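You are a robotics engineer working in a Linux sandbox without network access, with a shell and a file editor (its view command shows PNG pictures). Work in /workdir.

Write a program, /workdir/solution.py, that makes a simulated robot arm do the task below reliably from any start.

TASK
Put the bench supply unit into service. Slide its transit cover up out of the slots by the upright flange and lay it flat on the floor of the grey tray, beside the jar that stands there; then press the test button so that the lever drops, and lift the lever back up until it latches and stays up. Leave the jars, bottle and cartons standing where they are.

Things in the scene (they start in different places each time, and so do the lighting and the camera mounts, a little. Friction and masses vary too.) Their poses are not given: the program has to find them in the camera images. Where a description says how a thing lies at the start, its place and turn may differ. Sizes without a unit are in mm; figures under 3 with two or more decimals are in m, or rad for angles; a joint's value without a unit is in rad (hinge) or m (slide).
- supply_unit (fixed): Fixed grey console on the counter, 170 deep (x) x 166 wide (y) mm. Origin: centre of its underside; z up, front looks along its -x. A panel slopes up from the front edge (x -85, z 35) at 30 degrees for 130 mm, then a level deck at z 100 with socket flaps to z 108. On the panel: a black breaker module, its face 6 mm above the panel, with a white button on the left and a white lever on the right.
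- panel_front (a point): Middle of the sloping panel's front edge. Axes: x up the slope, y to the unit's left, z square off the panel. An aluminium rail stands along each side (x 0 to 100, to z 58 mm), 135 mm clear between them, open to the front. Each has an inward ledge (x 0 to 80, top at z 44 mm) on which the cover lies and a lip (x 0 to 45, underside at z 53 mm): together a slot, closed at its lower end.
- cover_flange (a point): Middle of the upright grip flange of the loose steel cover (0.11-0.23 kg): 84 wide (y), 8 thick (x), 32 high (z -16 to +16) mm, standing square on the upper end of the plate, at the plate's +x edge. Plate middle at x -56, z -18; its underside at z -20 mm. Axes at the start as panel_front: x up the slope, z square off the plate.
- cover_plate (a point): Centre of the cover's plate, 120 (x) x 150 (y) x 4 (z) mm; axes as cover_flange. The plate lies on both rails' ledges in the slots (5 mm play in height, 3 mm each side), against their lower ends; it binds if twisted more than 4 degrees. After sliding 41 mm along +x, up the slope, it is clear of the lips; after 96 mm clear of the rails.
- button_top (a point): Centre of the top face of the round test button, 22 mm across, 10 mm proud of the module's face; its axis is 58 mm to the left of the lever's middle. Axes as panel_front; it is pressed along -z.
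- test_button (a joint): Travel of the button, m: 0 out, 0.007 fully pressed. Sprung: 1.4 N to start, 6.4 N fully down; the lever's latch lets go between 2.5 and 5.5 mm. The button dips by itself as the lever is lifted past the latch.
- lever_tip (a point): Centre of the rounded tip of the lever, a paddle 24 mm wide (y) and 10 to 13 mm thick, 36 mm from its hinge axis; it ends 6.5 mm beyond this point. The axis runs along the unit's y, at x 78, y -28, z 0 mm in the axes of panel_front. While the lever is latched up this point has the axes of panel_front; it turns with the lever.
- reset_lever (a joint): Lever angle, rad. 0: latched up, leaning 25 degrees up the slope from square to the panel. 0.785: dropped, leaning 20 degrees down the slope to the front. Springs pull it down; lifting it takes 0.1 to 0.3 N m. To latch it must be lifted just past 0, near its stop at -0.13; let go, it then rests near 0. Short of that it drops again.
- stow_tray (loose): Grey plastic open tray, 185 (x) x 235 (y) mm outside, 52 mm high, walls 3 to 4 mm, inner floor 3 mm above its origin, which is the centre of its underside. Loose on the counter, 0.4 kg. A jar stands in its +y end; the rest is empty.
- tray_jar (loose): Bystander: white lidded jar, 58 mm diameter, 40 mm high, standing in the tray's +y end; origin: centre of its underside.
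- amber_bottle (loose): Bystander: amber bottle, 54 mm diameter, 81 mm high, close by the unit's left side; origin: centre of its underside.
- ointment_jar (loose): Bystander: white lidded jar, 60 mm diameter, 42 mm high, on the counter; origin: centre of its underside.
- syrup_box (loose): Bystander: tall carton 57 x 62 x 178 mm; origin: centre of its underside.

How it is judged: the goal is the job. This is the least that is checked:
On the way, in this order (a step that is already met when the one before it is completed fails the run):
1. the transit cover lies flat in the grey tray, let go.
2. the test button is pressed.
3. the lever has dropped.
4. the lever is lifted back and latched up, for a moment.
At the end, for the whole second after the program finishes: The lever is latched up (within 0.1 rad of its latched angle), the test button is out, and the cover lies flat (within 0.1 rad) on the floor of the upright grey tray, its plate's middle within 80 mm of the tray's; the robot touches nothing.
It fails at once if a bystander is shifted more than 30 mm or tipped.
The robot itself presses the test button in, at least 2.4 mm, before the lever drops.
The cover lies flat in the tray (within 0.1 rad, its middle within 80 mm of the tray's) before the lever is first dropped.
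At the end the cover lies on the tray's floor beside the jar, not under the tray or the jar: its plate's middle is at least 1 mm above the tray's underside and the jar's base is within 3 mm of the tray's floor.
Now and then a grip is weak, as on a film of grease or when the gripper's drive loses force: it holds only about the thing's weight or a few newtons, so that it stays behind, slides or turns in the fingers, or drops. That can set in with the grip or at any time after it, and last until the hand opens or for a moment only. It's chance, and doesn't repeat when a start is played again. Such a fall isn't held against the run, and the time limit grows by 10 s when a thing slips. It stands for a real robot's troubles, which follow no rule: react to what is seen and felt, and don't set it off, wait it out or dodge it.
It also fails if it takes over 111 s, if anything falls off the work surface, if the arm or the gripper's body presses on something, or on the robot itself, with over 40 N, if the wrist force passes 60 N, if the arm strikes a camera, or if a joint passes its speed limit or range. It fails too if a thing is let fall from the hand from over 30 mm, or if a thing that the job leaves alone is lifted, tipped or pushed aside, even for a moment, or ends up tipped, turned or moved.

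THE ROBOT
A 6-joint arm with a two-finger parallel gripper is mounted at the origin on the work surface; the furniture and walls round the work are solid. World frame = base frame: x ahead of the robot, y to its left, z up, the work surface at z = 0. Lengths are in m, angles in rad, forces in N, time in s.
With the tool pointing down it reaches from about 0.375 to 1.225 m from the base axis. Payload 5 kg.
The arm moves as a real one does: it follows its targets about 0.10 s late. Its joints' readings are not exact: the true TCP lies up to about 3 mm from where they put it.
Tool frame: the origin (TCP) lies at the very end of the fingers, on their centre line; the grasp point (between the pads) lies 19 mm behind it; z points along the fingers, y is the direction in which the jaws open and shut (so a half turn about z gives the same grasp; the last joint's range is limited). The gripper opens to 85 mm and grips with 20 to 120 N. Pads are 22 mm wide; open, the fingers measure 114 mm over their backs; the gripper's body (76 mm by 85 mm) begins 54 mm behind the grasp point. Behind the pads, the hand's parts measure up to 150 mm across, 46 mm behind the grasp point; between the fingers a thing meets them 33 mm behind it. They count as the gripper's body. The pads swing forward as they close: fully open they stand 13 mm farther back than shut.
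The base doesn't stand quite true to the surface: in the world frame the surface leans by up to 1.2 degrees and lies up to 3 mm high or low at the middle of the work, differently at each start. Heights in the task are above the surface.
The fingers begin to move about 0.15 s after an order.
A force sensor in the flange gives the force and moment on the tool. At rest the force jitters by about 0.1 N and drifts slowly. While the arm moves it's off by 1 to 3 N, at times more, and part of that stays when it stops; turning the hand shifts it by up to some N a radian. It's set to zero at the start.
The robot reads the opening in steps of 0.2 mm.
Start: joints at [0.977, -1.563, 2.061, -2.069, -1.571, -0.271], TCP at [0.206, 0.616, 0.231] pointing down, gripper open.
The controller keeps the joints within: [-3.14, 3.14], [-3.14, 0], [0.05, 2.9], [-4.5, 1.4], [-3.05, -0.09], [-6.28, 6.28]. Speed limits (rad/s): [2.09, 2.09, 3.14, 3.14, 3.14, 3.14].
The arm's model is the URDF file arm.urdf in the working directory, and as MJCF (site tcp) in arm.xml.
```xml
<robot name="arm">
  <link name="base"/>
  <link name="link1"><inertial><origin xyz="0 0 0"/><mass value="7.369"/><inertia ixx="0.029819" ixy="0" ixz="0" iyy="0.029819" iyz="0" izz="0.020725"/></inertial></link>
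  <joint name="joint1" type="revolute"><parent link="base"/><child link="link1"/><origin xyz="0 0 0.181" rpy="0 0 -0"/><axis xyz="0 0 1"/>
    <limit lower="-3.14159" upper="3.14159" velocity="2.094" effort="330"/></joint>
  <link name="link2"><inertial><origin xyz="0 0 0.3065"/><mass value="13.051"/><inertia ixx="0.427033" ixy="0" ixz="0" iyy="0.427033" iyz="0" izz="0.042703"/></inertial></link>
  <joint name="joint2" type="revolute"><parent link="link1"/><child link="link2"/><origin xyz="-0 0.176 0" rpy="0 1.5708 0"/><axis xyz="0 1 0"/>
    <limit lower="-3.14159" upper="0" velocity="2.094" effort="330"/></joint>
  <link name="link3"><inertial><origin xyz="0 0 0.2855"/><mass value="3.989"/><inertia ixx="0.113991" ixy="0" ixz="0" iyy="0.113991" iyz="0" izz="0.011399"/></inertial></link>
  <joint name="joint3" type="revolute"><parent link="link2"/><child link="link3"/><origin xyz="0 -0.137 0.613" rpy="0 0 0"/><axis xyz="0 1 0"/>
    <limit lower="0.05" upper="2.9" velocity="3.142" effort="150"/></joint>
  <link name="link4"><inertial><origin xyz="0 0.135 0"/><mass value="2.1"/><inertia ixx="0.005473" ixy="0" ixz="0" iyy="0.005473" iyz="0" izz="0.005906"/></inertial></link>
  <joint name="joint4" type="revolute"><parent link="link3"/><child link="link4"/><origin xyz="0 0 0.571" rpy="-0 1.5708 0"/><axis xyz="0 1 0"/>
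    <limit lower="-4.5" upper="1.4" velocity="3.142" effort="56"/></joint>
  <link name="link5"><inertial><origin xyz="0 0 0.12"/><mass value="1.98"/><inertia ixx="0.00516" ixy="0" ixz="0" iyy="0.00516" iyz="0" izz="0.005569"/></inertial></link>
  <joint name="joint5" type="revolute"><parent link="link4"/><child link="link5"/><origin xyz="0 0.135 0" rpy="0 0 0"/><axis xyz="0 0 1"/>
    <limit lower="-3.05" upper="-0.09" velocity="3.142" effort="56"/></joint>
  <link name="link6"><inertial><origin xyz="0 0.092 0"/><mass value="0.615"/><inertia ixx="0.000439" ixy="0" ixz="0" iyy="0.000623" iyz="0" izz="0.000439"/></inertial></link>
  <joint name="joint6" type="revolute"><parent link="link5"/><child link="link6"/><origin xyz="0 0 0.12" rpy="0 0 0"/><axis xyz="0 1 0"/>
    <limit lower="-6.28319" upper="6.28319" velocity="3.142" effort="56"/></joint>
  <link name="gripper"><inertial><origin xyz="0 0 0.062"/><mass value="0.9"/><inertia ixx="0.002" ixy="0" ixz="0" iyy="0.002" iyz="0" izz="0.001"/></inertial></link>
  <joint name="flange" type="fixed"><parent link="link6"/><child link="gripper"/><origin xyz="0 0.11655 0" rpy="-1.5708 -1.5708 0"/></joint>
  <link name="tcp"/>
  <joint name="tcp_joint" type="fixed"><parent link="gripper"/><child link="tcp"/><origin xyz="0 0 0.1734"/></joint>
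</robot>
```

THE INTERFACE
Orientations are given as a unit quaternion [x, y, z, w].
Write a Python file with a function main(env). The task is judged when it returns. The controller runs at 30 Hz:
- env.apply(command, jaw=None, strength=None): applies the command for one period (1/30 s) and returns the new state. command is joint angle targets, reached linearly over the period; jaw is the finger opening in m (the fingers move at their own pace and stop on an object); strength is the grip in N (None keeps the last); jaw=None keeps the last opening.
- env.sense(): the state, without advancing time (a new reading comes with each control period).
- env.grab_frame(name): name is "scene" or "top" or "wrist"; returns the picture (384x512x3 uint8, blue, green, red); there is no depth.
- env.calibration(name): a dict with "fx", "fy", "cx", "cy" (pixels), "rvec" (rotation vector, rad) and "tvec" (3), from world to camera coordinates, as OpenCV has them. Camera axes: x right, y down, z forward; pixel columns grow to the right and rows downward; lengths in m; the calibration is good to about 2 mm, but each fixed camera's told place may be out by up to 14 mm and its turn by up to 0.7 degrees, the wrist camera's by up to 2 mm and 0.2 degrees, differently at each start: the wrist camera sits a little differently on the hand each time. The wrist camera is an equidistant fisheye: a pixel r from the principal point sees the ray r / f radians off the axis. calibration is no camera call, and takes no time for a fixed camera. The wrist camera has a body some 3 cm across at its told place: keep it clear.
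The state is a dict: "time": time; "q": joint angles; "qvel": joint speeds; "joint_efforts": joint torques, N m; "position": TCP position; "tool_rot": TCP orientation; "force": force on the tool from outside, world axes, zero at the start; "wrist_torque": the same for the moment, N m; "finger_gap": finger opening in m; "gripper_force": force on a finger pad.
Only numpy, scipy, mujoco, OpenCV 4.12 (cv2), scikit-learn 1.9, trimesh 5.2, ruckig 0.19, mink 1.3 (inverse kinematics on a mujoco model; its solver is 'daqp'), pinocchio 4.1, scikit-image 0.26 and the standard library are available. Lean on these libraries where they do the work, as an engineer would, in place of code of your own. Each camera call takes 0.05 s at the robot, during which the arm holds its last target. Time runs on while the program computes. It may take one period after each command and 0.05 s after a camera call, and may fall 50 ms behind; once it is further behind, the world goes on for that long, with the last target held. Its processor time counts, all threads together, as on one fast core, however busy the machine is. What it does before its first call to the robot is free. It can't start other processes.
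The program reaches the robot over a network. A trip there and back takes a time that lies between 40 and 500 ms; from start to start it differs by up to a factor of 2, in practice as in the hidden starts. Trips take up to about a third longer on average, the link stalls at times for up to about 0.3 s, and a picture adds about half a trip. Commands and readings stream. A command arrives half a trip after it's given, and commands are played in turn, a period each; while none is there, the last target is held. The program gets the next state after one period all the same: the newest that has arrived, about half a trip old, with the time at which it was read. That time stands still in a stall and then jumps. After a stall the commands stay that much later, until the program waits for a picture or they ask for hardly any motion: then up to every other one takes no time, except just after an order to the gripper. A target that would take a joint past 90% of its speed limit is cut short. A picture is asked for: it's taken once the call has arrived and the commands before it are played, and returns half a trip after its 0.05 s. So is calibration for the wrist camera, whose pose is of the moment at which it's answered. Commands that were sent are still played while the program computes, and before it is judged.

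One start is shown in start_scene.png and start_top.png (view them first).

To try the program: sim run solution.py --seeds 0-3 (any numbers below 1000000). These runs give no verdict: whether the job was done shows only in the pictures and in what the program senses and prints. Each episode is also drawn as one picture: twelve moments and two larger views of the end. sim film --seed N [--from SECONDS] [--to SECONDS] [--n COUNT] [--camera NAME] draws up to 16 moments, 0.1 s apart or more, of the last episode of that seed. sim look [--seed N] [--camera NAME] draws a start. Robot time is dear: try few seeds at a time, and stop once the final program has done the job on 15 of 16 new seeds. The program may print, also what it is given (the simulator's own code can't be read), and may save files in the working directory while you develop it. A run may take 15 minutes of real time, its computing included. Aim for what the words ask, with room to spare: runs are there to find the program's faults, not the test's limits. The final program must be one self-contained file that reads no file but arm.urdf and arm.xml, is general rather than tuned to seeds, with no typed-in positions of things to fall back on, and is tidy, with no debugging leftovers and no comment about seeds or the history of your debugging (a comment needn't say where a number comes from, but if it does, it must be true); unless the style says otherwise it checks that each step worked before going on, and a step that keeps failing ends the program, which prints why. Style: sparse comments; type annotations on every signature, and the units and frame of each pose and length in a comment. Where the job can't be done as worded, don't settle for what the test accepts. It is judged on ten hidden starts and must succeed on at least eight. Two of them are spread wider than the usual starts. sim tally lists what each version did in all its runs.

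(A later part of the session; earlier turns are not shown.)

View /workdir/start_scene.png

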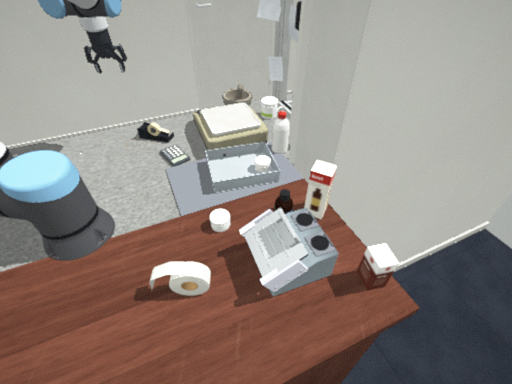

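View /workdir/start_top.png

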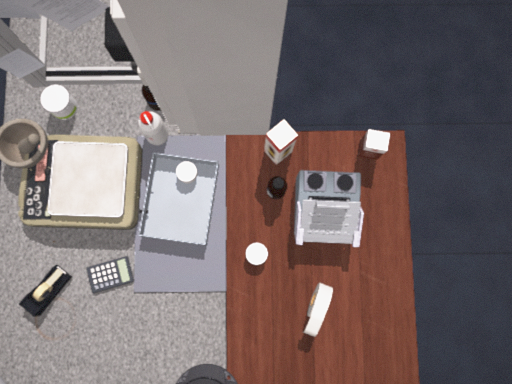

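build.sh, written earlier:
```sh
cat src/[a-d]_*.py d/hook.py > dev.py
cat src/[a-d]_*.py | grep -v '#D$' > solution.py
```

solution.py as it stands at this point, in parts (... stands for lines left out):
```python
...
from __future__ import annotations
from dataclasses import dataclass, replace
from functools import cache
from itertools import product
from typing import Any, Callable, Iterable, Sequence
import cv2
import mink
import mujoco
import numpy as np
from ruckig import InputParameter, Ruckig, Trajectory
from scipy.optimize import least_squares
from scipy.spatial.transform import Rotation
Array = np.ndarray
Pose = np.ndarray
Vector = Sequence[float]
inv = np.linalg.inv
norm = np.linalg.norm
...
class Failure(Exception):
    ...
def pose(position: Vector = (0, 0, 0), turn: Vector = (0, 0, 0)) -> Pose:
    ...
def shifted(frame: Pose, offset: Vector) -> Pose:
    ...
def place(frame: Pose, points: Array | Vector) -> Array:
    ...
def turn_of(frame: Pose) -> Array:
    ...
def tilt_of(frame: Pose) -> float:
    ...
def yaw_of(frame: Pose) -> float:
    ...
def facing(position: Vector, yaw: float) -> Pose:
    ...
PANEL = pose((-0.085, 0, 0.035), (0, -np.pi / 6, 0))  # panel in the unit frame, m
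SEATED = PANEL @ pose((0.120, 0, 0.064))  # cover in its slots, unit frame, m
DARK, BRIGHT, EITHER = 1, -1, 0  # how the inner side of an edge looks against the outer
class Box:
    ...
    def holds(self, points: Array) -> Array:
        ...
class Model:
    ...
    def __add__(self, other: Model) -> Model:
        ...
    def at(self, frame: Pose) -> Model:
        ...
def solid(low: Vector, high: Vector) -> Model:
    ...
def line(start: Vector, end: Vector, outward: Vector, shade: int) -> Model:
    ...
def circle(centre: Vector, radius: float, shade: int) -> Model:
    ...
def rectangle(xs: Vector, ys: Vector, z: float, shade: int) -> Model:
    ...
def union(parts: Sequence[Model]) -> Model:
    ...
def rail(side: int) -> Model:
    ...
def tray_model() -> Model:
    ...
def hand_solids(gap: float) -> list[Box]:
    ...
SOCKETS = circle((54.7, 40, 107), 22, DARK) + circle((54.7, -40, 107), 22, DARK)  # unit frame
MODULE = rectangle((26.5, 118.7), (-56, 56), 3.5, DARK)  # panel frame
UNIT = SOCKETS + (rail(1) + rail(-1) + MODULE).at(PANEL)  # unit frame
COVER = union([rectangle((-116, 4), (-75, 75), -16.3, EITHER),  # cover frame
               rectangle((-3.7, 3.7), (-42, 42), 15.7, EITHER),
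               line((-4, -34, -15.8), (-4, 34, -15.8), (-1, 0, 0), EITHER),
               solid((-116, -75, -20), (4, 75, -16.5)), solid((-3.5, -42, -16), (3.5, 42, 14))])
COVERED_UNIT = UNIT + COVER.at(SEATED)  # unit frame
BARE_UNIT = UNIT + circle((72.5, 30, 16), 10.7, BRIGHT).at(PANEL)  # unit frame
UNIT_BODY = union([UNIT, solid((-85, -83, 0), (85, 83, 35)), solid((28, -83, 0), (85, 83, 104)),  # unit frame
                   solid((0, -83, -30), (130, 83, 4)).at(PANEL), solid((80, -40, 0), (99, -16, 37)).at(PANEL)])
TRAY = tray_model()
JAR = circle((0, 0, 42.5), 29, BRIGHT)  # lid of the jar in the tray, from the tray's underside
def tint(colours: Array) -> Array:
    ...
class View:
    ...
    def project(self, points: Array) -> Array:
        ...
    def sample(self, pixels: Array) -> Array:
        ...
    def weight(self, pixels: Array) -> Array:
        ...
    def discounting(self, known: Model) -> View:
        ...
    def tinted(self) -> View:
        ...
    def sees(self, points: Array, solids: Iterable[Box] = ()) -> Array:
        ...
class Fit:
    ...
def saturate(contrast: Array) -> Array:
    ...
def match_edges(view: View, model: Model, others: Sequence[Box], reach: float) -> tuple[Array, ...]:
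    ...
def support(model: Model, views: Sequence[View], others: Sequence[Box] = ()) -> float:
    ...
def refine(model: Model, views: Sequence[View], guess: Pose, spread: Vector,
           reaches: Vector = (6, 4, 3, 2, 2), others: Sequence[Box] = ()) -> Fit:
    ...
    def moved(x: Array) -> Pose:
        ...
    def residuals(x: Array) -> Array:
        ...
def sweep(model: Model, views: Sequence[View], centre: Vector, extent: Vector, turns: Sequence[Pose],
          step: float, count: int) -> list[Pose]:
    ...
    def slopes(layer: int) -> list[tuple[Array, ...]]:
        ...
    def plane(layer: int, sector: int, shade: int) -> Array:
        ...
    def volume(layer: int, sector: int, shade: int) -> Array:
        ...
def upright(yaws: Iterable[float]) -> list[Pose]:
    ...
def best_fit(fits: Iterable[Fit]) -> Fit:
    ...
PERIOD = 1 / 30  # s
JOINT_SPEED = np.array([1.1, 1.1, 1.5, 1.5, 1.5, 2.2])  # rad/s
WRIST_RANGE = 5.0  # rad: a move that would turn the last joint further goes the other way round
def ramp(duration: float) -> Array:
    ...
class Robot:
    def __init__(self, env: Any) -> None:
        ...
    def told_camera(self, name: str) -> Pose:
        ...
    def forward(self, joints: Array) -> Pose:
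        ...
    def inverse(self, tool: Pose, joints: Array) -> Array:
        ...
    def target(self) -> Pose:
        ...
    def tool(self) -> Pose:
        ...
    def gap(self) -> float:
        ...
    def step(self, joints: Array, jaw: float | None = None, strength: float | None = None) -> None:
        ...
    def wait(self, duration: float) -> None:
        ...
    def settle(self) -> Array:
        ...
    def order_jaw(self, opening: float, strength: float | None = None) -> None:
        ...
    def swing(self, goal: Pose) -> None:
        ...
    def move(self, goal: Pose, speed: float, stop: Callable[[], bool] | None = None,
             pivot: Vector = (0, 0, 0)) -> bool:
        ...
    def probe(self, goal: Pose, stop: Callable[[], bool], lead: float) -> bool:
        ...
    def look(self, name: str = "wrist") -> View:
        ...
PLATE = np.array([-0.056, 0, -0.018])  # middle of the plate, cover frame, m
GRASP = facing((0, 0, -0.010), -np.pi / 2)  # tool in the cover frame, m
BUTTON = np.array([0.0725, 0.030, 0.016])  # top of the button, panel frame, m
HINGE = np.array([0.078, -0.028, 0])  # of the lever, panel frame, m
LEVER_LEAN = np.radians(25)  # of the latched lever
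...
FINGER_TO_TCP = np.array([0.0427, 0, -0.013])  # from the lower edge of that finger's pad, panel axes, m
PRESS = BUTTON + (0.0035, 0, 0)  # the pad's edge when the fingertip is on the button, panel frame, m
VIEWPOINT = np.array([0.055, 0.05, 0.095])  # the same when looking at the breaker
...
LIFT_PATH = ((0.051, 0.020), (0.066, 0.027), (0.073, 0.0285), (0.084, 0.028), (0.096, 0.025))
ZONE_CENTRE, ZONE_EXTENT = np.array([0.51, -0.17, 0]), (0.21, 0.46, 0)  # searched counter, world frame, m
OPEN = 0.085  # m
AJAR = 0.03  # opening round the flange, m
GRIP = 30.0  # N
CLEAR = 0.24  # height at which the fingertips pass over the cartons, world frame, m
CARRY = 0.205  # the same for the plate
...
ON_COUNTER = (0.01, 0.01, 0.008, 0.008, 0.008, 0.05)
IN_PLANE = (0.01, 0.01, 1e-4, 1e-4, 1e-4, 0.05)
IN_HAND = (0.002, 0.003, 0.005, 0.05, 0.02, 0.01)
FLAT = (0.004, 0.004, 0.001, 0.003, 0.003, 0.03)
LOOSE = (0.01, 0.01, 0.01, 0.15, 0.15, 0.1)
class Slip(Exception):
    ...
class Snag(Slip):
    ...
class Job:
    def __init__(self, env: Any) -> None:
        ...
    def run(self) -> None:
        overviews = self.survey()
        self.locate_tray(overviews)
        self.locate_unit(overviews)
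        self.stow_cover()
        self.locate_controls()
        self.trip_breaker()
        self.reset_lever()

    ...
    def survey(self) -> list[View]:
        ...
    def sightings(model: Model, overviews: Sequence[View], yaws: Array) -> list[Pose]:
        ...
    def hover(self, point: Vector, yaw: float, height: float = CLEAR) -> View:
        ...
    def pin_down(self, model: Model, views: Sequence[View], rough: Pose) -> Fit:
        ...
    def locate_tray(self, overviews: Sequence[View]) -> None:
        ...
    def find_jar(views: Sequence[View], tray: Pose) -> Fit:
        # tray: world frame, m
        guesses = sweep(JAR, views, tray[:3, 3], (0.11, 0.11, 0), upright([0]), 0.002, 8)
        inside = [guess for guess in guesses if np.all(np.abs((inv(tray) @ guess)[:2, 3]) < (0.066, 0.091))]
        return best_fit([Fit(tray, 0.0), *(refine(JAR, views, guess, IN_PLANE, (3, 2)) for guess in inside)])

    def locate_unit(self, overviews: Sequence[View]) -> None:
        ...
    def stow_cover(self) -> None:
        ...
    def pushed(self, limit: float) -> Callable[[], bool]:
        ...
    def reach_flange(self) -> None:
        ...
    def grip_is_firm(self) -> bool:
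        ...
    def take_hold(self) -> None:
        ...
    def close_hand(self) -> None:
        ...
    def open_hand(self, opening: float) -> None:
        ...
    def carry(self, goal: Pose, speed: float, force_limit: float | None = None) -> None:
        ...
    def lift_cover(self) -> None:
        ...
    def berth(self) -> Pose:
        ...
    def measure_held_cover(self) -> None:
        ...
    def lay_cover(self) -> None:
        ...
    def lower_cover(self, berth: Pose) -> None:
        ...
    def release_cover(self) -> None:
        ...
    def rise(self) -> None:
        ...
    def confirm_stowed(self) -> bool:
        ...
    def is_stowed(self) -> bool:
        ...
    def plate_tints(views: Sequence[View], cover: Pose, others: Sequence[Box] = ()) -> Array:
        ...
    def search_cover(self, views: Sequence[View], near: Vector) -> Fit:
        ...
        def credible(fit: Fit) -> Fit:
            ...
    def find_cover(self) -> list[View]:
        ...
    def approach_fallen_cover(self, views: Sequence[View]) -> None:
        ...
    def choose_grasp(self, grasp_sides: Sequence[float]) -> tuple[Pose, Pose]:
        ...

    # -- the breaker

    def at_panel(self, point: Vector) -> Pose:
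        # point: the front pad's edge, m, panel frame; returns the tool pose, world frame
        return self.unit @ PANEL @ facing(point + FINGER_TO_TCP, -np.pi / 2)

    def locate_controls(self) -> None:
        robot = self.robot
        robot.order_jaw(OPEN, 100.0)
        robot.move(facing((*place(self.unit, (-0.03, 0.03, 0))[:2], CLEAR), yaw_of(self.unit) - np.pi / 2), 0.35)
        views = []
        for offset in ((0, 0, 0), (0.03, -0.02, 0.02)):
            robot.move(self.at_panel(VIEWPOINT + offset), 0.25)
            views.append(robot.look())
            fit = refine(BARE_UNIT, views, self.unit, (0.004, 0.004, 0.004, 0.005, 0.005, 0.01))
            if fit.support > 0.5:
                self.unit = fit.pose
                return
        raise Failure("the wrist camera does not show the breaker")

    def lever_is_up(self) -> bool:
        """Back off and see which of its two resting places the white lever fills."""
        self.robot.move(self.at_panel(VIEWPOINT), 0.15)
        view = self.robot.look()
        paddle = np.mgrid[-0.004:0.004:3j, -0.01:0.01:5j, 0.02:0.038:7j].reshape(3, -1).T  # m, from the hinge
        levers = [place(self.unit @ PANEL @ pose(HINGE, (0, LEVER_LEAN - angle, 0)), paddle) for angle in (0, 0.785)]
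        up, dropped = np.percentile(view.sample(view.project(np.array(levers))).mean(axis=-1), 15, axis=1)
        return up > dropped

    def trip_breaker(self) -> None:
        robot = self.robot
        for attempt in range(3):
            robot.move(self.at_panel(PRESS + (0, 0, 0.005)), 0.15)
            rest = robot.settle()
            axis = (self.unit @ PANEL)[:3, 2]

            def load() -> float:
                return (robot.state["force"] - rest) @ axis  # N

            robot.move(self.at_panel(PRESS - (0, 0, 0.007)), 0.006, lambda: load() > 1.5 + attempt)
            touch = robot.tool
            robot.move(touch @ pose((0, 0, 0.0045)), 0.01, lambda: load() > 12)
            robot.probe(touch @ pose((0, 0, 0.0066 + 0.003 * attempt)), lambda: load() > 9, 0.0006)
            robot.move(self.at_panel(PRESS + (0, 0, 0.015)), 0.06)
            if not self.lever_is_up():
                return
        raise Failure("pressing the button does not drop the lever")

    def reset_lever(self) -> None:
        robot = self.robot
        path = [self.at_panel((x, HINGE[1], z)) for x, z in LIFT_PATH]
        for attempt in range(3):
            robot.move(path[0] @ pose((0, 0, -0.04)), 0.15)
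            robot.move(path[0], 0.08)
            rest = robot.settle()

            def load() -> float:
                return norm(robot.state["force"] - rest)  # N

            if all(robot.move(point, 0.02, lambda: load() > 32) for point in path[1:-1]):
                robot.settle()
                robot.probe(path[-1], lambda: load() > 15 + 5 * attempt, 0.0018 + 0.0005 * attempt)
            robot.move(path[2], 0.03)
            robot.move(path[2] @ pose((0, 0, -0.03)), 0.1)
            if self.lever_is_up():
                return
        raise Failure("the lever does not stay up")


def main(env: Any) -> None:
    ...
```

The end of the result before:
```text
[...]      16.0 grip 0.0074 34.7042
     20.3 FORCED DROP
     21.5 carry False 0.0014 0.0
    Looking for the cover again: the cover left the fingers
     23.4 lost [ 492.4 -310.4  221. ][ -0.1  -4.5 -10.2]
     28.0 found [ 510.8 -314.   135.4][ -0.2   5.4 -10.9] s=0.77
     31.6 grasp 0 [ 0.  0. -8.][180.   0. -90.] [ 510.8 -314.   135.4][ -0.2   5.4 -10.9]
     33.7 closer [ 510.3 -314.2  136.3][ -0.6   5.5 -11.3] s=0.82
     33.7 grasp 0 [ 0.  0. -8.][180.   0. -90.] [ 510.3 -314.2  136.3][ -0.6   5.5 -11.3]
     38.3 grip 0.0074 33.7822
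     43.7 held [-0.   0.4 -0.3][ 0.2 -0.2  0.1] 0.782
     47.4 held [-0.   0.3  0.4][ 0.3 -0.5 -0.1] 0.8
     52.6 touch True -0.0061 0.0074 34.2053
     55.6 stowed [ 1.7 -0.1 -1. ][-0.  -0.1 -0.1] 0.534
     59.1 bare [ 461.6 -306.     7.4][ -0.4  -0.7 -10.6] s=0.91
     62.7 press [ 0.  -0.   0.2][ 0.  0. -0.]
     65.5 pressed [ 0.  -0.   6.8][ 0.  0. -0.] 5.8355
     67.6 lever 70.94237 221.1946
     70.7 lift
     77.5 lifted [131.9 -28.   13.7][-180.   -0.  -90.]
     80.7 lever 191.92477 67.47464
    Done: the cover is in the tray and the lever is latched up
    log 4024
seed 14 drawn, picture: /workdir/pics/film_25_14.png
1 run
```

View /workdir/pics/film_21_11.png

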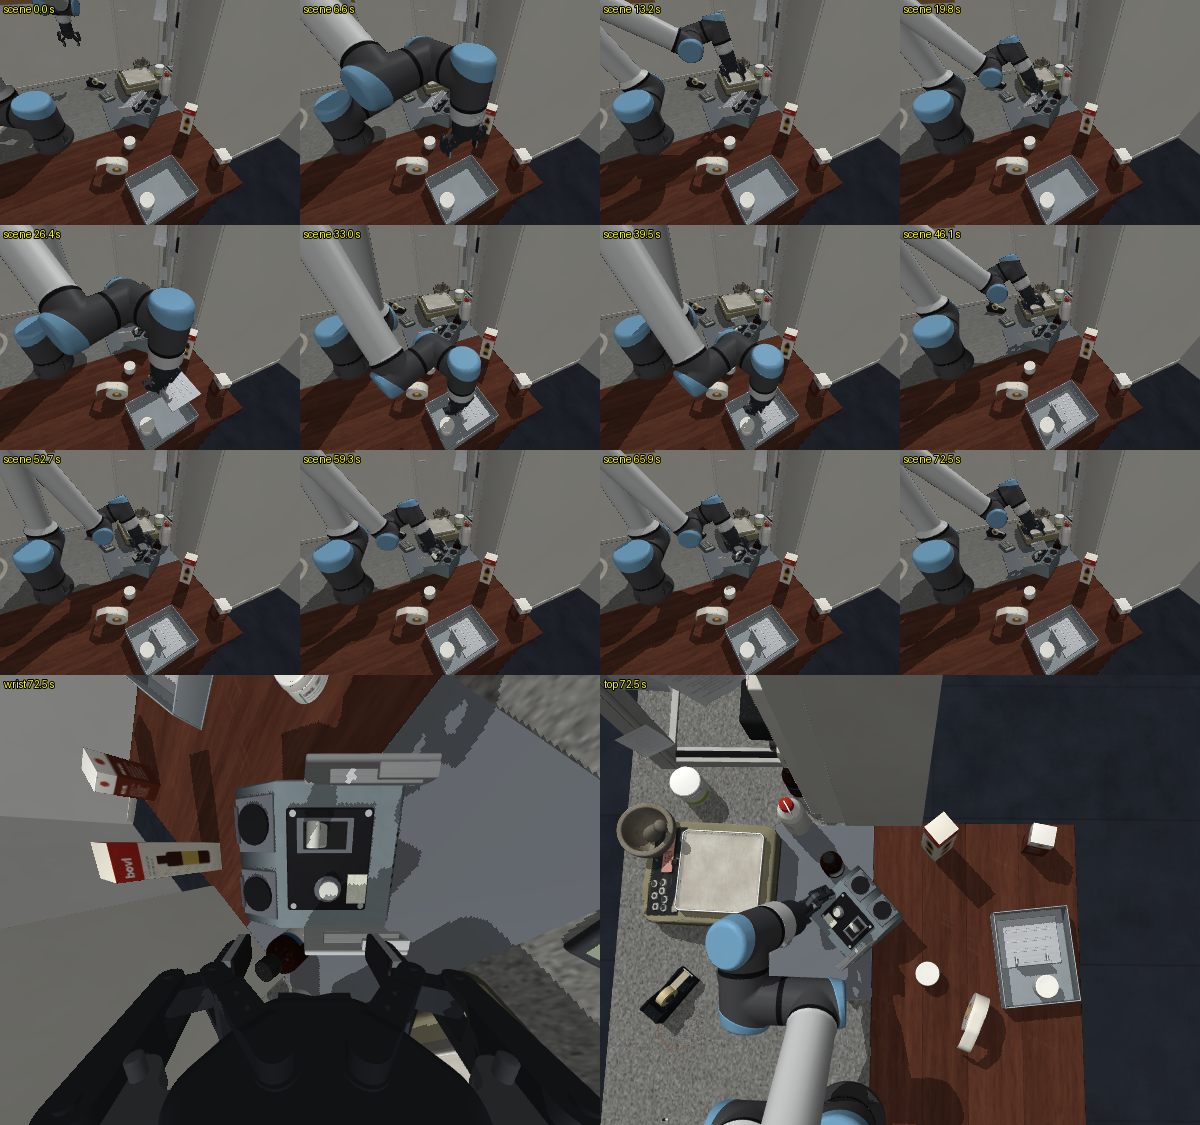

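```bash
cd /workdir; python - <<'E'
def rep(a,b):
    global s
    assert a in s,a
    s=s.replace(a,b)
s=open('src/d_job.py').read()
rep("""        self.locate_controls()
""","""        if not self.lever_is_up(self.locate_breaker()):
            print("The lever was found dropped: latching it before the test")
            self.reset_lever()
""")
rep("def locate_controls(self) -> None:","def locate_breaker(self) -> View:")
rep("""                self.unit = fit.pose
                return
        raise Failure("the wrist camera does not show the breaker")""","""                self.unit = fit.pose
                return views[-1]
        raise Failure("the wrist camera does not show the breaker")""")
rep('''    def lever_is_up(self) -> bool:
        """Back off and see which of its two resting places the white lever fills."""
        self.robot.move(self.at_panel(VIEWPOINT), 0.15)
        view = self.robot.look()
''','''    def view_breaker(self) -> View:
        self.robot.move(self.at_panel(VIEWPOINT), 0.15)
        return self.robot.look()

    def lever_is_up(self, view: View) -> bool:
        """Which of its two resting places the white lever fills, against the black module."""
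''')
rep("self.lever_is_up():","self.lever_is_up(self.view_breaker()):")
rep("""        inside = [guess for guess in guesses if np.all(np.abs((inv(tray) @ guess)[:2, 3]) < (0.066, 0.091))]
        return best_fit([Fit(tray, 0.0), *(refine(JAR, views, guess, IN_PLANE, (3, 2)) for guess in inside)])""",
"""        fits = [Fit(tray, 0.0)]
        for guess in guesses:
            x, y = np.abs((inv(tray) @ guess)[:2, 3])  # m, tray frame
            if x < 0.066 and 0.045 < y < 0.091:
                fits.append(refine(JAR, views, guess, IN_PLANE, (3, 2)))
        return best_fit(fits)""")
open('src/d_job.py','w').write(s)
E
sh build.sh; sed -n '/- the job/,$p' solution.py; awk 'length>120{print FILENAME": "FNR}' solution.py; wc -l solution.py
```

```text
# ---------------------------------------------------------------- the job

PLATE = np.array([-0.056, 0, -0.018])  # middle of the plate, cover frame, m
GRASP = facing((0, 0, -0.010), -np.pi / 2)  # tool in the cover frame, m
BUTTON = np.array([0.0725, 0.030, 0.016])  # top of the button, panel frame, m
HINGE = np.array([0.078, -0.028, 0])  # of the lever, panel frame, m
LEVER_LEAN = np.radians(25)  # of the latched lever
# The breaker is worked with the front finger of the open hand, which keeps the wrist away from the base.
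FINGER_TO_TCP = np.array([0.0427, 0, -0.013])  # from the lower edge of that finger's pad, panel axes, m
PRESS = BUTTON + (0.0035, 0, 0)  # the pad's edge when the fingertip is on the button, panel frame, m
VIEWPOINT = np.array([0.055, 0.05, 0.095])  # the same when looking at the breaker
# The same as (x, z): it rises with the lever, so as not to rub, and ends beyond the lever's stop.
LIFT_PATH = ((0.051, 0.020), (0.066, 0.027), (0.073, 0.0285), (0.084, 0.028), (0.096, 0.025))
ZONE_CENTRE, ZONE_EXTENT = np.array([0.51, -0.17, 0]), (0.21, 0.46, 0)  # searched counter, world frame, m
OPEN = 0.085  # m
AJAR = 0.03  # opening round the flange, m
GRIP = 30.0  # N
CLEAR = 0.24  # height at which the fingertips pass over the cartons, world frame, m
CARRY = 0.205  # the same for the plate

# doubt about a pose: along (m) and about (rad) its x, y and z
ON_COUNTER = (0.01, 0.01, 0.008, 0.008, 0.008, 0.05)
IN_PLANE = (0.01, 0.01, 1e-4, 1e-4, 1e-4, 0.05)
IN_HAND = (0.002, 0.003, 0.005, 0.05, 0.02, 0.01)
FLAT = (0.004, 0.004, 0.001, 0.003, 0.003, 0.03)
LOOSE = (0.01, 0.01, 0.01, 0.15, 0.15, 0.1)


class Slip(Exception):
    """The cover is no longer held as it should be."""


class Snag(Slip):
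    """The held cover has run into something."""


class Job:
    def __init__(self, env: Any) -> None:
        self.robot = Robot(env)
        self.unit = self.tray = self.cover = np.eye(4)  # world frame, m
        self.jar = np.zeros(3)  # tray frame, m
        self.cover_tint = np.zeros(3)
        self.grasp = GRASP  # tool in the cover frame, m

    def run(self) -> None:
        overviews = self.survey()
        self.locate_tray(overviews)
        self.locate_unit(overviews)
        self.stow_cover()
        if not self.lever_is_up(self.locate_breaker()):
            print("The lever was found dropped: latching it before the test")
            self.reset_lever()
        self.trip_breaker()
        self.reset_lever()

    # -- finding things

    def survey(self) -> list[View]:
        """Two views of the whole counter, as the top camera's may be partly blocked."""
        top = self.robot.look("top")
        self.robot.swing(facing(np.add(ZONE_CENTRE, (0, 0, 0.36)), 0))
        return [top, self.robot.look()]

    @staticmethod
    def sightings(model: Model, overviews: Sequence[View], yaws: Array) -> list[Pose]:
        """Where each view shows the model best, world frame, the most convincing first."""
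        fits = [best_fit(refine(model, [view], guess, ON_COUNTER if view.fisheye else IN_PLANE, (3, 2, 2))
                         for guess in sweep(model, [view], ZONE_CENTRE, ZONE_EXTENT, upright(yaws), 0.004, 4))
                for view in overviews]
        return [fit.pose for fit in sorted(fits, key=lambda fit: -fit.support) if fit.support > 0.3]

    def hover(self, point: Vector, yaw: float, height: float = CLEAR) -> View:
        """Look down on a point with the camera on the side `yaw` of the hand."""
        # point, height: m, world frame
        self.robot.move(facing((point[0] - 0.03 * np.cos(yaw), point[1] - 0.03 * np.sin(yaw), height), yaw), 0.35)
        return self.robot.look()

    def pin_down(self, model: Model, views: Sequence[View], rough: Pose) -> Fit:
        # rough: world frame, m
        guesses = sweep(model, views, np.array([*rough[:2, 3], 0]), (0.04, 0.04, 0.017),
                        upright(yaw_of(rough) + np.radians([-2, 0, 2])), 0.002, 4)
        return best_fit(refine(model, views, guess, ON_COUNTER, (4, 3, 2, 2)) for guess in guesses)

    def locate_tray(self, overviews: Sequence[View]) -> None:
        for rough in self.sightings(TRAY, overviews, np.radians(np.arange(0, 180, 3))):
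            views = [overviews[-1]]
            for yaw in (-np.pi / 2, 0):
                views.append(self.hover(rough[:3, 3], yaw))
                fit = self.pin_down(TRAY, views, rough)
                jar = self.find_jar(views, fit.pose)
                if fit.support > 0.45 and jar.support > 0.4:
                    flipped = place(inv(fit.pose), jar.pose[:3, 3])[1] < 0
                    self.tray = fit.pose @ pose(turn=(0, 0, np.pi * flipped))
                    self.jar = place(inv(self.tray), jar.pose[:3, 3])
                    return
        raise Failure("the cameras do not show the tray and its jar")

    @staticmethod
    def find_jar(views: Sequence[View], tray: Pose) -> Fit:
        # tray: world frame, m
        guesses = sweep(JAR, views, tray[:3, 3], (0.11, 0.11, 0), upright([0]), 0.002, 8)
        fits = [Fit(tray, 0.0)]
        for guess in guesses:
            x, y = np.abs((inv(tray) @ guess)[:2, 3])  # m, tray frame
            if x < 0.066 and 0.045 < y < 0.091:
                fits.append(refine(JAR, views, guess, IN_PLANE, (3, 2)))
        return best_fit(fits)

    def locate_unit(self, overviews: Sequence[View]) -> None:
        for rough in self.sightings(COVERED_UNIT, overviews, np.radians(np.arange(-90, 91, 4))):
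            views = [self.hover(place(rough, (-0.02, 0, 0)), yaw_of(rough) - np.pi / 2)]
            fit = self.pin_down(COVERED_UNIT, views, rough)
            if fit.support > 0.5:
                self.robot.move(fit.pose @ SEATED @ shifted(GRASP, (0, 0.02, 0.07)), 0.25)
                views.append(self.robot.look())
                self.unit = refine(COVERED_UNIT, views, fit.pose, ON_COUNTER, (4, 3, 2, 2)).pose
                self.cover = self.unit @ SEATED
                self.cover_tint = np.median(self.plate_tints(views, self.cover), axis=0)
                return
        raise Failure("the cameras do not show the unit with its cover on")

    # -- the cover

    def stow_cover(self) -> None:
        for _ in range(4):
            try:
                self.reach_flange()
                self.take_hold()
                self.lift_cover()
                self.lay_cover()
                if self.confirm_stowed():
                    return
                print("The cover is not seen flat in the tray")
            except Slip as slip:
                print(f"Looking for the cover again: {slip}")
                self.release_cover()
            views = self.find_cover()
            if self.is_stowed():
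                return
            self.approach_fallen_cover(views)
        raise Failure("the cover could not be brought into the tray")

    def pushed(self, limit: float) -> Callable[[], bool]:
        """A test for a change of more than `limit` N in the force from what it is now, at rest."""
        rest = self.robot.settle()
        return lambda: norm(self.robot.state["force"] - rest) > limit

    def reach_flange(self) -> None:
        robot = self.robot
        robot.order_jaw(AJAR)
        grasp = self.cover @ shifted(self.grasp, (0.0015, 0, 0))  # so that closing draws it off the slots' ends
        robot.move(grasp @ pose((0, 0, -0.04)), 0.15)
        if not robot.move(grasp, 0.04, self.pushed(8)):
            raise Slip("the fingers met something on the way to the flange")

    def grip_is_firm(self) -> bool:
        return self.robot.state["gripper_force"] > GRIP / 2

    def take_hold(self) -> None:
        for _ in range(3):
            self.close_hand()
            if not 0.005 < self.robot.gap < 0.012:
                raise Slip("the fingers missed the flange")
            if self.grip_is_firm():
                self.cover = self.robot.target @ inv(self.grasp)
                return
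            print("The grip feels weak: gripping again")
            self.open_hand(0.02)
        raise Failure("the gripper does not build up force")

    def close_hand(self) -> None:
        robot = self.robot
        robot.order_jaw(0.0, GRIP)
        for _ in range(75):
            robot.wait(PERIOD)
            if robot.state["gripper_force"] > 2 or robot.gap < 0.002:
                break
        robot.wait(0.3)

    def open_hand(self, opening: float) -> None:
        self.robot.order_jaw(opening)  # m
        for _ in range(60):
            self.robot.wait(PERIOD)
            if self.robot.gap > opening - 0.003:
                return

    def carry(self, goal: Pose, speed: float, force_limit: float | None = None) -> None:
        """Move the held cover, watching the grip and, if asked, the force."""
        # goal: cover pose, world frame, m; speed: m/s; force_limit: N
        robot = self.robot
        held = inv(robot.target) @ self.cover
        blocked = self.pushed(force_limit) if force_limit else lambda: False
        done = robot.move(goal @ inv(held), speed, lambda: robot.gap < 0.003 or blocked(), place(held, PLATE))
        self.cover = (robot.target if done else robot.tool) @ held
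        if robot.gap < 0.003:
            raise Slip("the cover left the fingers")
        if not done:
            robot.move(robot.tool, 0.05)
            raise Snag("the cover caught on something")

    def lift_cover(self) -> None:
        start = self.cover
        seated = inv(self.unit @ SEATED) @ start  # m: up the slope, across and off the panel
        if seated[0, 3] < 0.046 and norm(seated[1:3, 3]) < 0.01 and tilt_of(seated) < 0.12:
            eased = start @ pose((0.002, 0, 0.0015))
            free = start @ pose((0.050 - seated[0, 3], 0, 0.0015))
            self.carry(eased, 0.02)
            self.carry(free, 0.04, 15)
            if not self.grip_is_firm():
                print("The grip went weak: putting the cover back to grip again")
                self.carry(eased, 0.04, 15)
                self.open_hand(0.02)
                self.take_hold()
                self.carry(free, 0.04, 15)
            self.carry(free @ pose((0, 0, 0.025)), 0.06, 15)
        else:
            self.carry(shifted(start, (0, 0, 0.04)), 0.04, 15)
            self.carry(shifted(start, (0, 0, max(0.04, 0.13 - place(start, PLATE)[2]))), 0.1)
        middle = place(self.cover, PLATE)
        self.carry(pose((*middle[:2], CARRY), (0, 0, yaw_of(self.cover))) @ pose(-PLATE), 0.15)

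    def berth(self) -> Pose:
        """The cover's place on the tray's floor, world frame, its flange towards the jar."""
        room = (self.jar[1] - 0.029) + 0.114 - 0.120  # m to spare along the tray's y
        return self.tray @ pose((0, -0.114 + 0.35 * room + 0.116, 0.023), (0, 0, np.pi / 2))

    def measure_held_cover(self) -> None:
        robot = self.robot
        held = inv(robot.target) @ self.cover
        views = [robot.look().tinted()]
        if robot.gap < 0.003:
            raise Slip("the cover left the fingers")
        fit = refine(COVER, views, robot.tool @ held, IN_HAND)
        if fit.support < 0.6:
            slid = (robot.tool @ held @ pose((0, 0, -drop), (roll, 0, 0))
                    for drop in (0, 0.008, 0.016, 0.024) for roll in (-0.3, -0.15, 0, 0.15, 0.3))
            fit = best_fit([fit, *(refine(COVER, views, guess, IN_HAND) for guess in slid)])
        if fit.support > 0.35:
            self.cover = robot.target @ inv(robot.tool) @ fit.pose

    def lay_cover(self) -> None:
        berth = self.berth()
        self.carry(shifted(berth, (0, 0, CARRY - place(berth, PLATE)[2])), 0.3)
        for _ in range(3):
            try:
                self.lower_cover(berth)
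                break
            except Snag as snag:
                print(f"Lifting and lowering again: {snag}")
                self.carry(shifted(self.cover, (0, 0, 0.05)), 0.1)
        else:
            raise Failure("the cover does not go down on to the tray's floor")
        self.cover = berth
        self.release_cover()

    def lower_cover(self, berth: Pose) -> None:
        # berth: world frame, m
        robot = self.robot
        self.carry(shifted(berth, (0, 0, 0.1)), 0.2)
        self.measure_held_cover()
        self.carry(shifted(berth, (0, 0, 0.07)), 0.1)
        self.carry(shifted(berth, (0, 0, 0.02)), 0.05, 8)
        self.measure_held_cover()
        self.carry(berth @ pose((0, 0, 0.0065), (0, -0.03, 0)), 0.03, 8)  # far edge first, which gives a little
        touched = robot.probe(shifted(robot.target, (0, 0, -0.015)), self.pushed(1.8), 0.0012)
        if not touched:
            raise Slip("the cover was not felt to touch the floor")

    def release_cover(self) -> None:
        self.open_hand(0.018)
        self.robot.move(self.robot.target @ pose((0, 0, -0.06)), 0.12)
        self.robot.order_jaw(OPEN)

    def rise(self) -> None:
        here = self.robot.target
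        self.robot.move(shifted(here, (0, 0, max(0, CLEAR - here[2, 3]))), 0.3)

    def confirm_stowed(self) -> bool:
        self.rise()
        fit = refine(COVER, [self.robot.look().tinted()], self.cover, FLAT, (3, 2, 2), TRAY.at(self.tray).solids)
        self.cover = fit.pose
        return fit.support > 0.35 and self.is_stowed()

    def is_stowed(self) -> bool:
        lying = inv(self.tray) @ self.cover
        middle = place(lying, PLATE)  # m, tray frame
        return tilt_of(lying) < 0.1 and middle[2] < 0.014 and norm(middle[:2]) < 0.07

    @staticmethod
    def plate_tints(views: Sequence[View], cover: Pose, others: Sequence[Box] = ()) -> Array:
        # cover, others: world frame, m
        points = place(cover, np.mgrid[-0.11:-0.01:7j, -0.068:0.068:9j, -0.016:-0.016:1j].reshape(3, -1).T)
        return np.concatenate([tint(view.sample(view.project(points)[None])[0])[view.sees(points, others)]
                               for view in views])

    def search_cover(self, views: Sequence[View], near: Vector) -> Fit:
        """The cover's most credible pose: right way up, on the counter or on anything there."""
        # near: world frame, m
        known = UNIT_BODY.at(self.unit) + TRAY.at(self.tray)
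        tinted, hiding = [view.tinted().discounting(known) for view in views], known.solids
        centred = COVER.at(pose(-PLATE))
        tilts = [pose(turn=(tilt * np.cos(a), tilt * np.sin(a), 0)) for tilt, n in ((0, 1), (0.26, 6), (0.52, 12))
                 for a in np.linspace(0, 2 * np.pi, n, endpoint=False)]
        turns = [turn @ tilt for tilt in tilts for turn in upright(np.radians(np.arange(0, 360, 7.5)))]
        guesses = sweep(centred, tinted, np.array([*near[:2], 0.07]), (0.14, 0.14, 0.072), turns, 0.004, 12)
        fits = [refine(COVER, tinted, guess @ pose(-PLATE), LOOSE, others=hiding) for guess in guesses]
        fits.append(refine(COVER, tinted, self.unit @ SEATED, FLAT, (3, 2, 2), hiding))
        if norm(self.tray[:2, 3] - near[:2]) < 0.2:
            guesses = sweep(centred, tinted, place(self.tray, (0, -0.02, 0.005)), (0.05, 0.05, 0),
                            upright(np.radians(np.arange(0, 360, 3))), 0.002, 6)
            fits += [refine(COVER, tinted, guess, FLAT, (3, 2, 2), hiding)
                     for guess in [self.berth(), *(guess @ pose(-PLATE) for guess in guesses)]]

        def credible(fit: Fit) -> Fit:
            mismatch = norm(self.plate_tints(views, fit.pose, hiding) - self.cover_tint, axis=1)
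            alike = np.sum(1 / (1 + (mismatch / 0.05) ** 2)) / max(len(mismatch), 30)
            return Fit(fit.pose, fit.support * alike)

        best = best_fit(map(credible, fits))
        reverse = best.pose @ pose(PLATE, (0, 0, np.pi)) @ pose(-PLATE)
        return best_fit([best, credible(refine(COVER, tinted, reverse, FLAT, (3, 2, 2), hiding))])

    def find_cover(self) -> list[View]:
        self.rise()
        middle, yaw = place(self.cover, PLATE), yaw_of(self.robot.target)
        views = [self.hover(middle + offset, yaw, 0.27) for offset in ((-0.02, 0.07, 0), (-0.02, -0.07, 0), (-0.1, 0, 0))]
        fit = self.search_cover(views, middle)
        if fit.support < 0.35:
            raise Failure("the cover fell and cannot be found the right way up")
        self.cover = fit.pose
        if norm((self.cover - self.tray)[:2, 3]) < 0.25:
            tray = refine(TRAY, views, self.tray, ON_COUNTER, others=COVER.at(self.cover).solids)
            if tray.support > 0.5:
                self.tray = tray.pose
        return views

    def approach_fallen_cover(self, views: Sequence[View]) -> None:
        robot = self.robot
        robot.order_jaw(AJAR)
        cover, grasp = self.choose_grasp(grasp_sides=(0, np.pi))
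        above = cover @ grasp @ pose((0, 0, -0.07))
        robot.move(shifted(above, (0, 0, max(0, CLEAR - above[2, 3]))), 0.3)
        robot.move(above, 0.2)
        views = [view.tinted() for view in (*views, robot.look())]
        hiding = (UNIT_BODY.at(self.unit) + TRAY.at(self.tray)).solids
        fit = best_fit(refine(COVER, views, shifted(self.cover, (0, 0, dz)), LOOSE, others=hiding)
                       for dz in (0, -0.008, 0.008))
        self.cover = fit.pose
        self.cover, self.grasp = self.choose_grasp(grasp_sides=(0 if grasp[1, 0] < 0 else np.pi,))

    def choose_grasp(self, grasp_sides: Sequence[float]) -> tuple[Pose, Pose]:
        """The plainest hold on the flange that keeps the hand off the unit, the tray and its jar."""
        # returns the cover as the closing fingers will right it (world frame) and the tool in its frame, m
        jar = solid((-29, -29, 0), (29, 29, 43)).at(pose(self.jar))
        counter = solid((-2000, -2000, -200), (2000, 2000, 0))
        obstacles = (UNIT_BODY.at(self.unit) + (TRAY + jar + counter).at(self.tray)).solids
        camera = Box(self.robot.mount, (-0.02,) * 3, (0.02,) * 3)
        grid = np.mgrid[0:1:5j, 0:1:5j, 0:1:6j].reshape(3, -1).T
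        hand = np.concatenate([place(box.frame, box.low + grid * np.subtract(box.high, box.low))
                               for box in [*hand_solids(AJAR), camera]])  # m, tool frame
        options = []
        for side, roll, pitch, along in product(grasp_sides, (0, -0.25, 0.25, -0.5, 0.5),
                                                (0, -0.2, 0.2, -0.4, 0.4), (0, -0.022, 0.022)):
            cover = self.cover @ pose(turn=(0, pitch, 0))
            grasp = pose((0, along, 0.002 + 0.008 * abs(roll) + 0.015 * abs(pitch)), (roll, 0, 0)) @ GRASP @ pose(turn=(0, 0, side))
            tool = cover @ grasp
            lean = -tool[:3, 2]  # from the fingertips to the wrist
            if lean[0] < 0.14 and lean[2] > 0.8:  # never far out, where there may be a wall
                points = place(tool, hand)
                hits = sum(box.holds(points).sum() for box in obstacles)
                turning = norm(turn_of(inv(self.robot.target) @ tool))
                cost = hits + abs(roll) + 3 * abs(pitch) + 20 * abs(along) + norm(lean[:2]) + 0.05 * turning
                options.append((cost, hits, cover, grasp))
        if not options:
            raise Failure("the cover lies too steeply to be picked up")
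        _, hits, cover, grasp = min(options, key=lambda option: option[0])
        if hits > 6:
            raise Failure("the cover lies where the hand cannot get at its flange")
        return cover, grasp

    # -- the breaker

    def at_panel(self, point: Vector) -> Pose:
        # point: the front pad's edge, m, panel frame; returns the tool pose, world frame
        return self.unit @ PANEL @ facing(point + FINGER_TO_TCP, -np.pi / 2)

    def locate_breaker(self) -> View:
        robot = self.robot
        robot.order_jaw(OPEN, 100.0)
        robot.move(facing((*place(self.unit, (-0.03, 0.03, 0))[:2], CLEAR), yaw_of(self.unit) - np.pi / 2), 0.35)
        views = []
        for offset in ((0, 0, 0), (0.03, -0.02, 0.02)):
            robot.move(self.at_panel(VIEWPOINT + offset), 0.25)
            views.append(robot.look())
            fit = refine(BARE_UNIT, views, self.unit, (0.004, 0.004, 0.004, 0.005, 0.005, 0.01))
            if fit.support > 0.5:
                self.unit = fit.pose
                return views[-1]
        raise Failure("the wrist camera does not show the breaker")

    def view_breaker(self) -> View:
        self.robot.move(self.at_panel(VIEWPOINT), 0.15)
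        return self.robot.look()

    def lever_is_up(self, view: View) -> bool:
        """Which of its two resting places the white lever fills, against the black module."""
        paddle = np.mgrid[-0.004:0.004:3j, -0.01:0.01:5j, 0.02:0.038:7j].reshape(3, -1).T  # m, from the hinge
        levers = [place(self.unit @ PANEL @ pose(HINGE, (0, LEVER_LEAN - angle, 0)), paddle) for angle in (0, 0.785)]
        up, dropped = np.percentile(view.sample(view.project(np.array(levers))).mean(axis=-1), 15, axis=1)
        return up > dropped

    def trip_breaker(self) -> None:
        robot = self.robot
        for attempt in range(3):
            robot.move(self.at_panel(PRESS + (0, 0, 0.005)), 0.15)
            rest = robot.settle()
            axis = (self.unit @ PANEL)[:3, 2]

            def load() -> float:
                return (robot.state["force"] - rest) @ axis  # N

            robot.move(self.at_panel(PRESS - (0, 0, 0.007)), 0.006, lambda: load() > 1.5 + attempt)
            touch = robot.tool
            robot.move(touch @ pose((0, 0, 0.0045)), 0.01, lambda: load() > 12)
            robot.probe(touch @ pose((0, 0, 0.0066 + 0.003 * attempt)), lambda: load() > 9, 0.0006)
            robot.move(self.at_panel(PRESS + (0, 0, 0.015)), 0.06)
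            if not self.lever_is_up(self.view_breaker()):
                return
        raise Failure("pressing the button does not drop the lever")

    def reset_lever(self) -> None:
        robot = self.robot
        path = [self.at_panel((x, HINGE[1], z)) for x, z in LIFT_PATH]
        for attempt in range(3):
            robot.move(path[0] @ pose((0, 0, -0.04)), 0.15)
            robot.move(path[0], 0.08)
            rest = robot.settle()

            def load() -> float:
                return norm(robot.state["force"] - rest)  # N

            if all(robot.move(point, 0.02, lambda: load() > 32) for point in path[1:-1]):
                robot.settle()
                robot.probe(path[-1], lambda: load() > 15 + 5 * attempt, 0.0018 + 0.0005 * attempt)
            robot.move(path[2], 0.03)
            robot.move(path[2] @ pose((0, 0, -0.03)), 0.1)
            if self.lever_is_up(self.view_breaker()):
                return
        raise Failure("the lever does not stay up")


def main(env: Any) -> None:
    try:
        Job(env).run()
        print("Done: the cover is in the tray and the lever is latched up")
    except Failure as failure:
        print(f"Stopped: {failure}")
solution.py: 286
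solution.py: 855
solution.py: 894
986 solution.py
```

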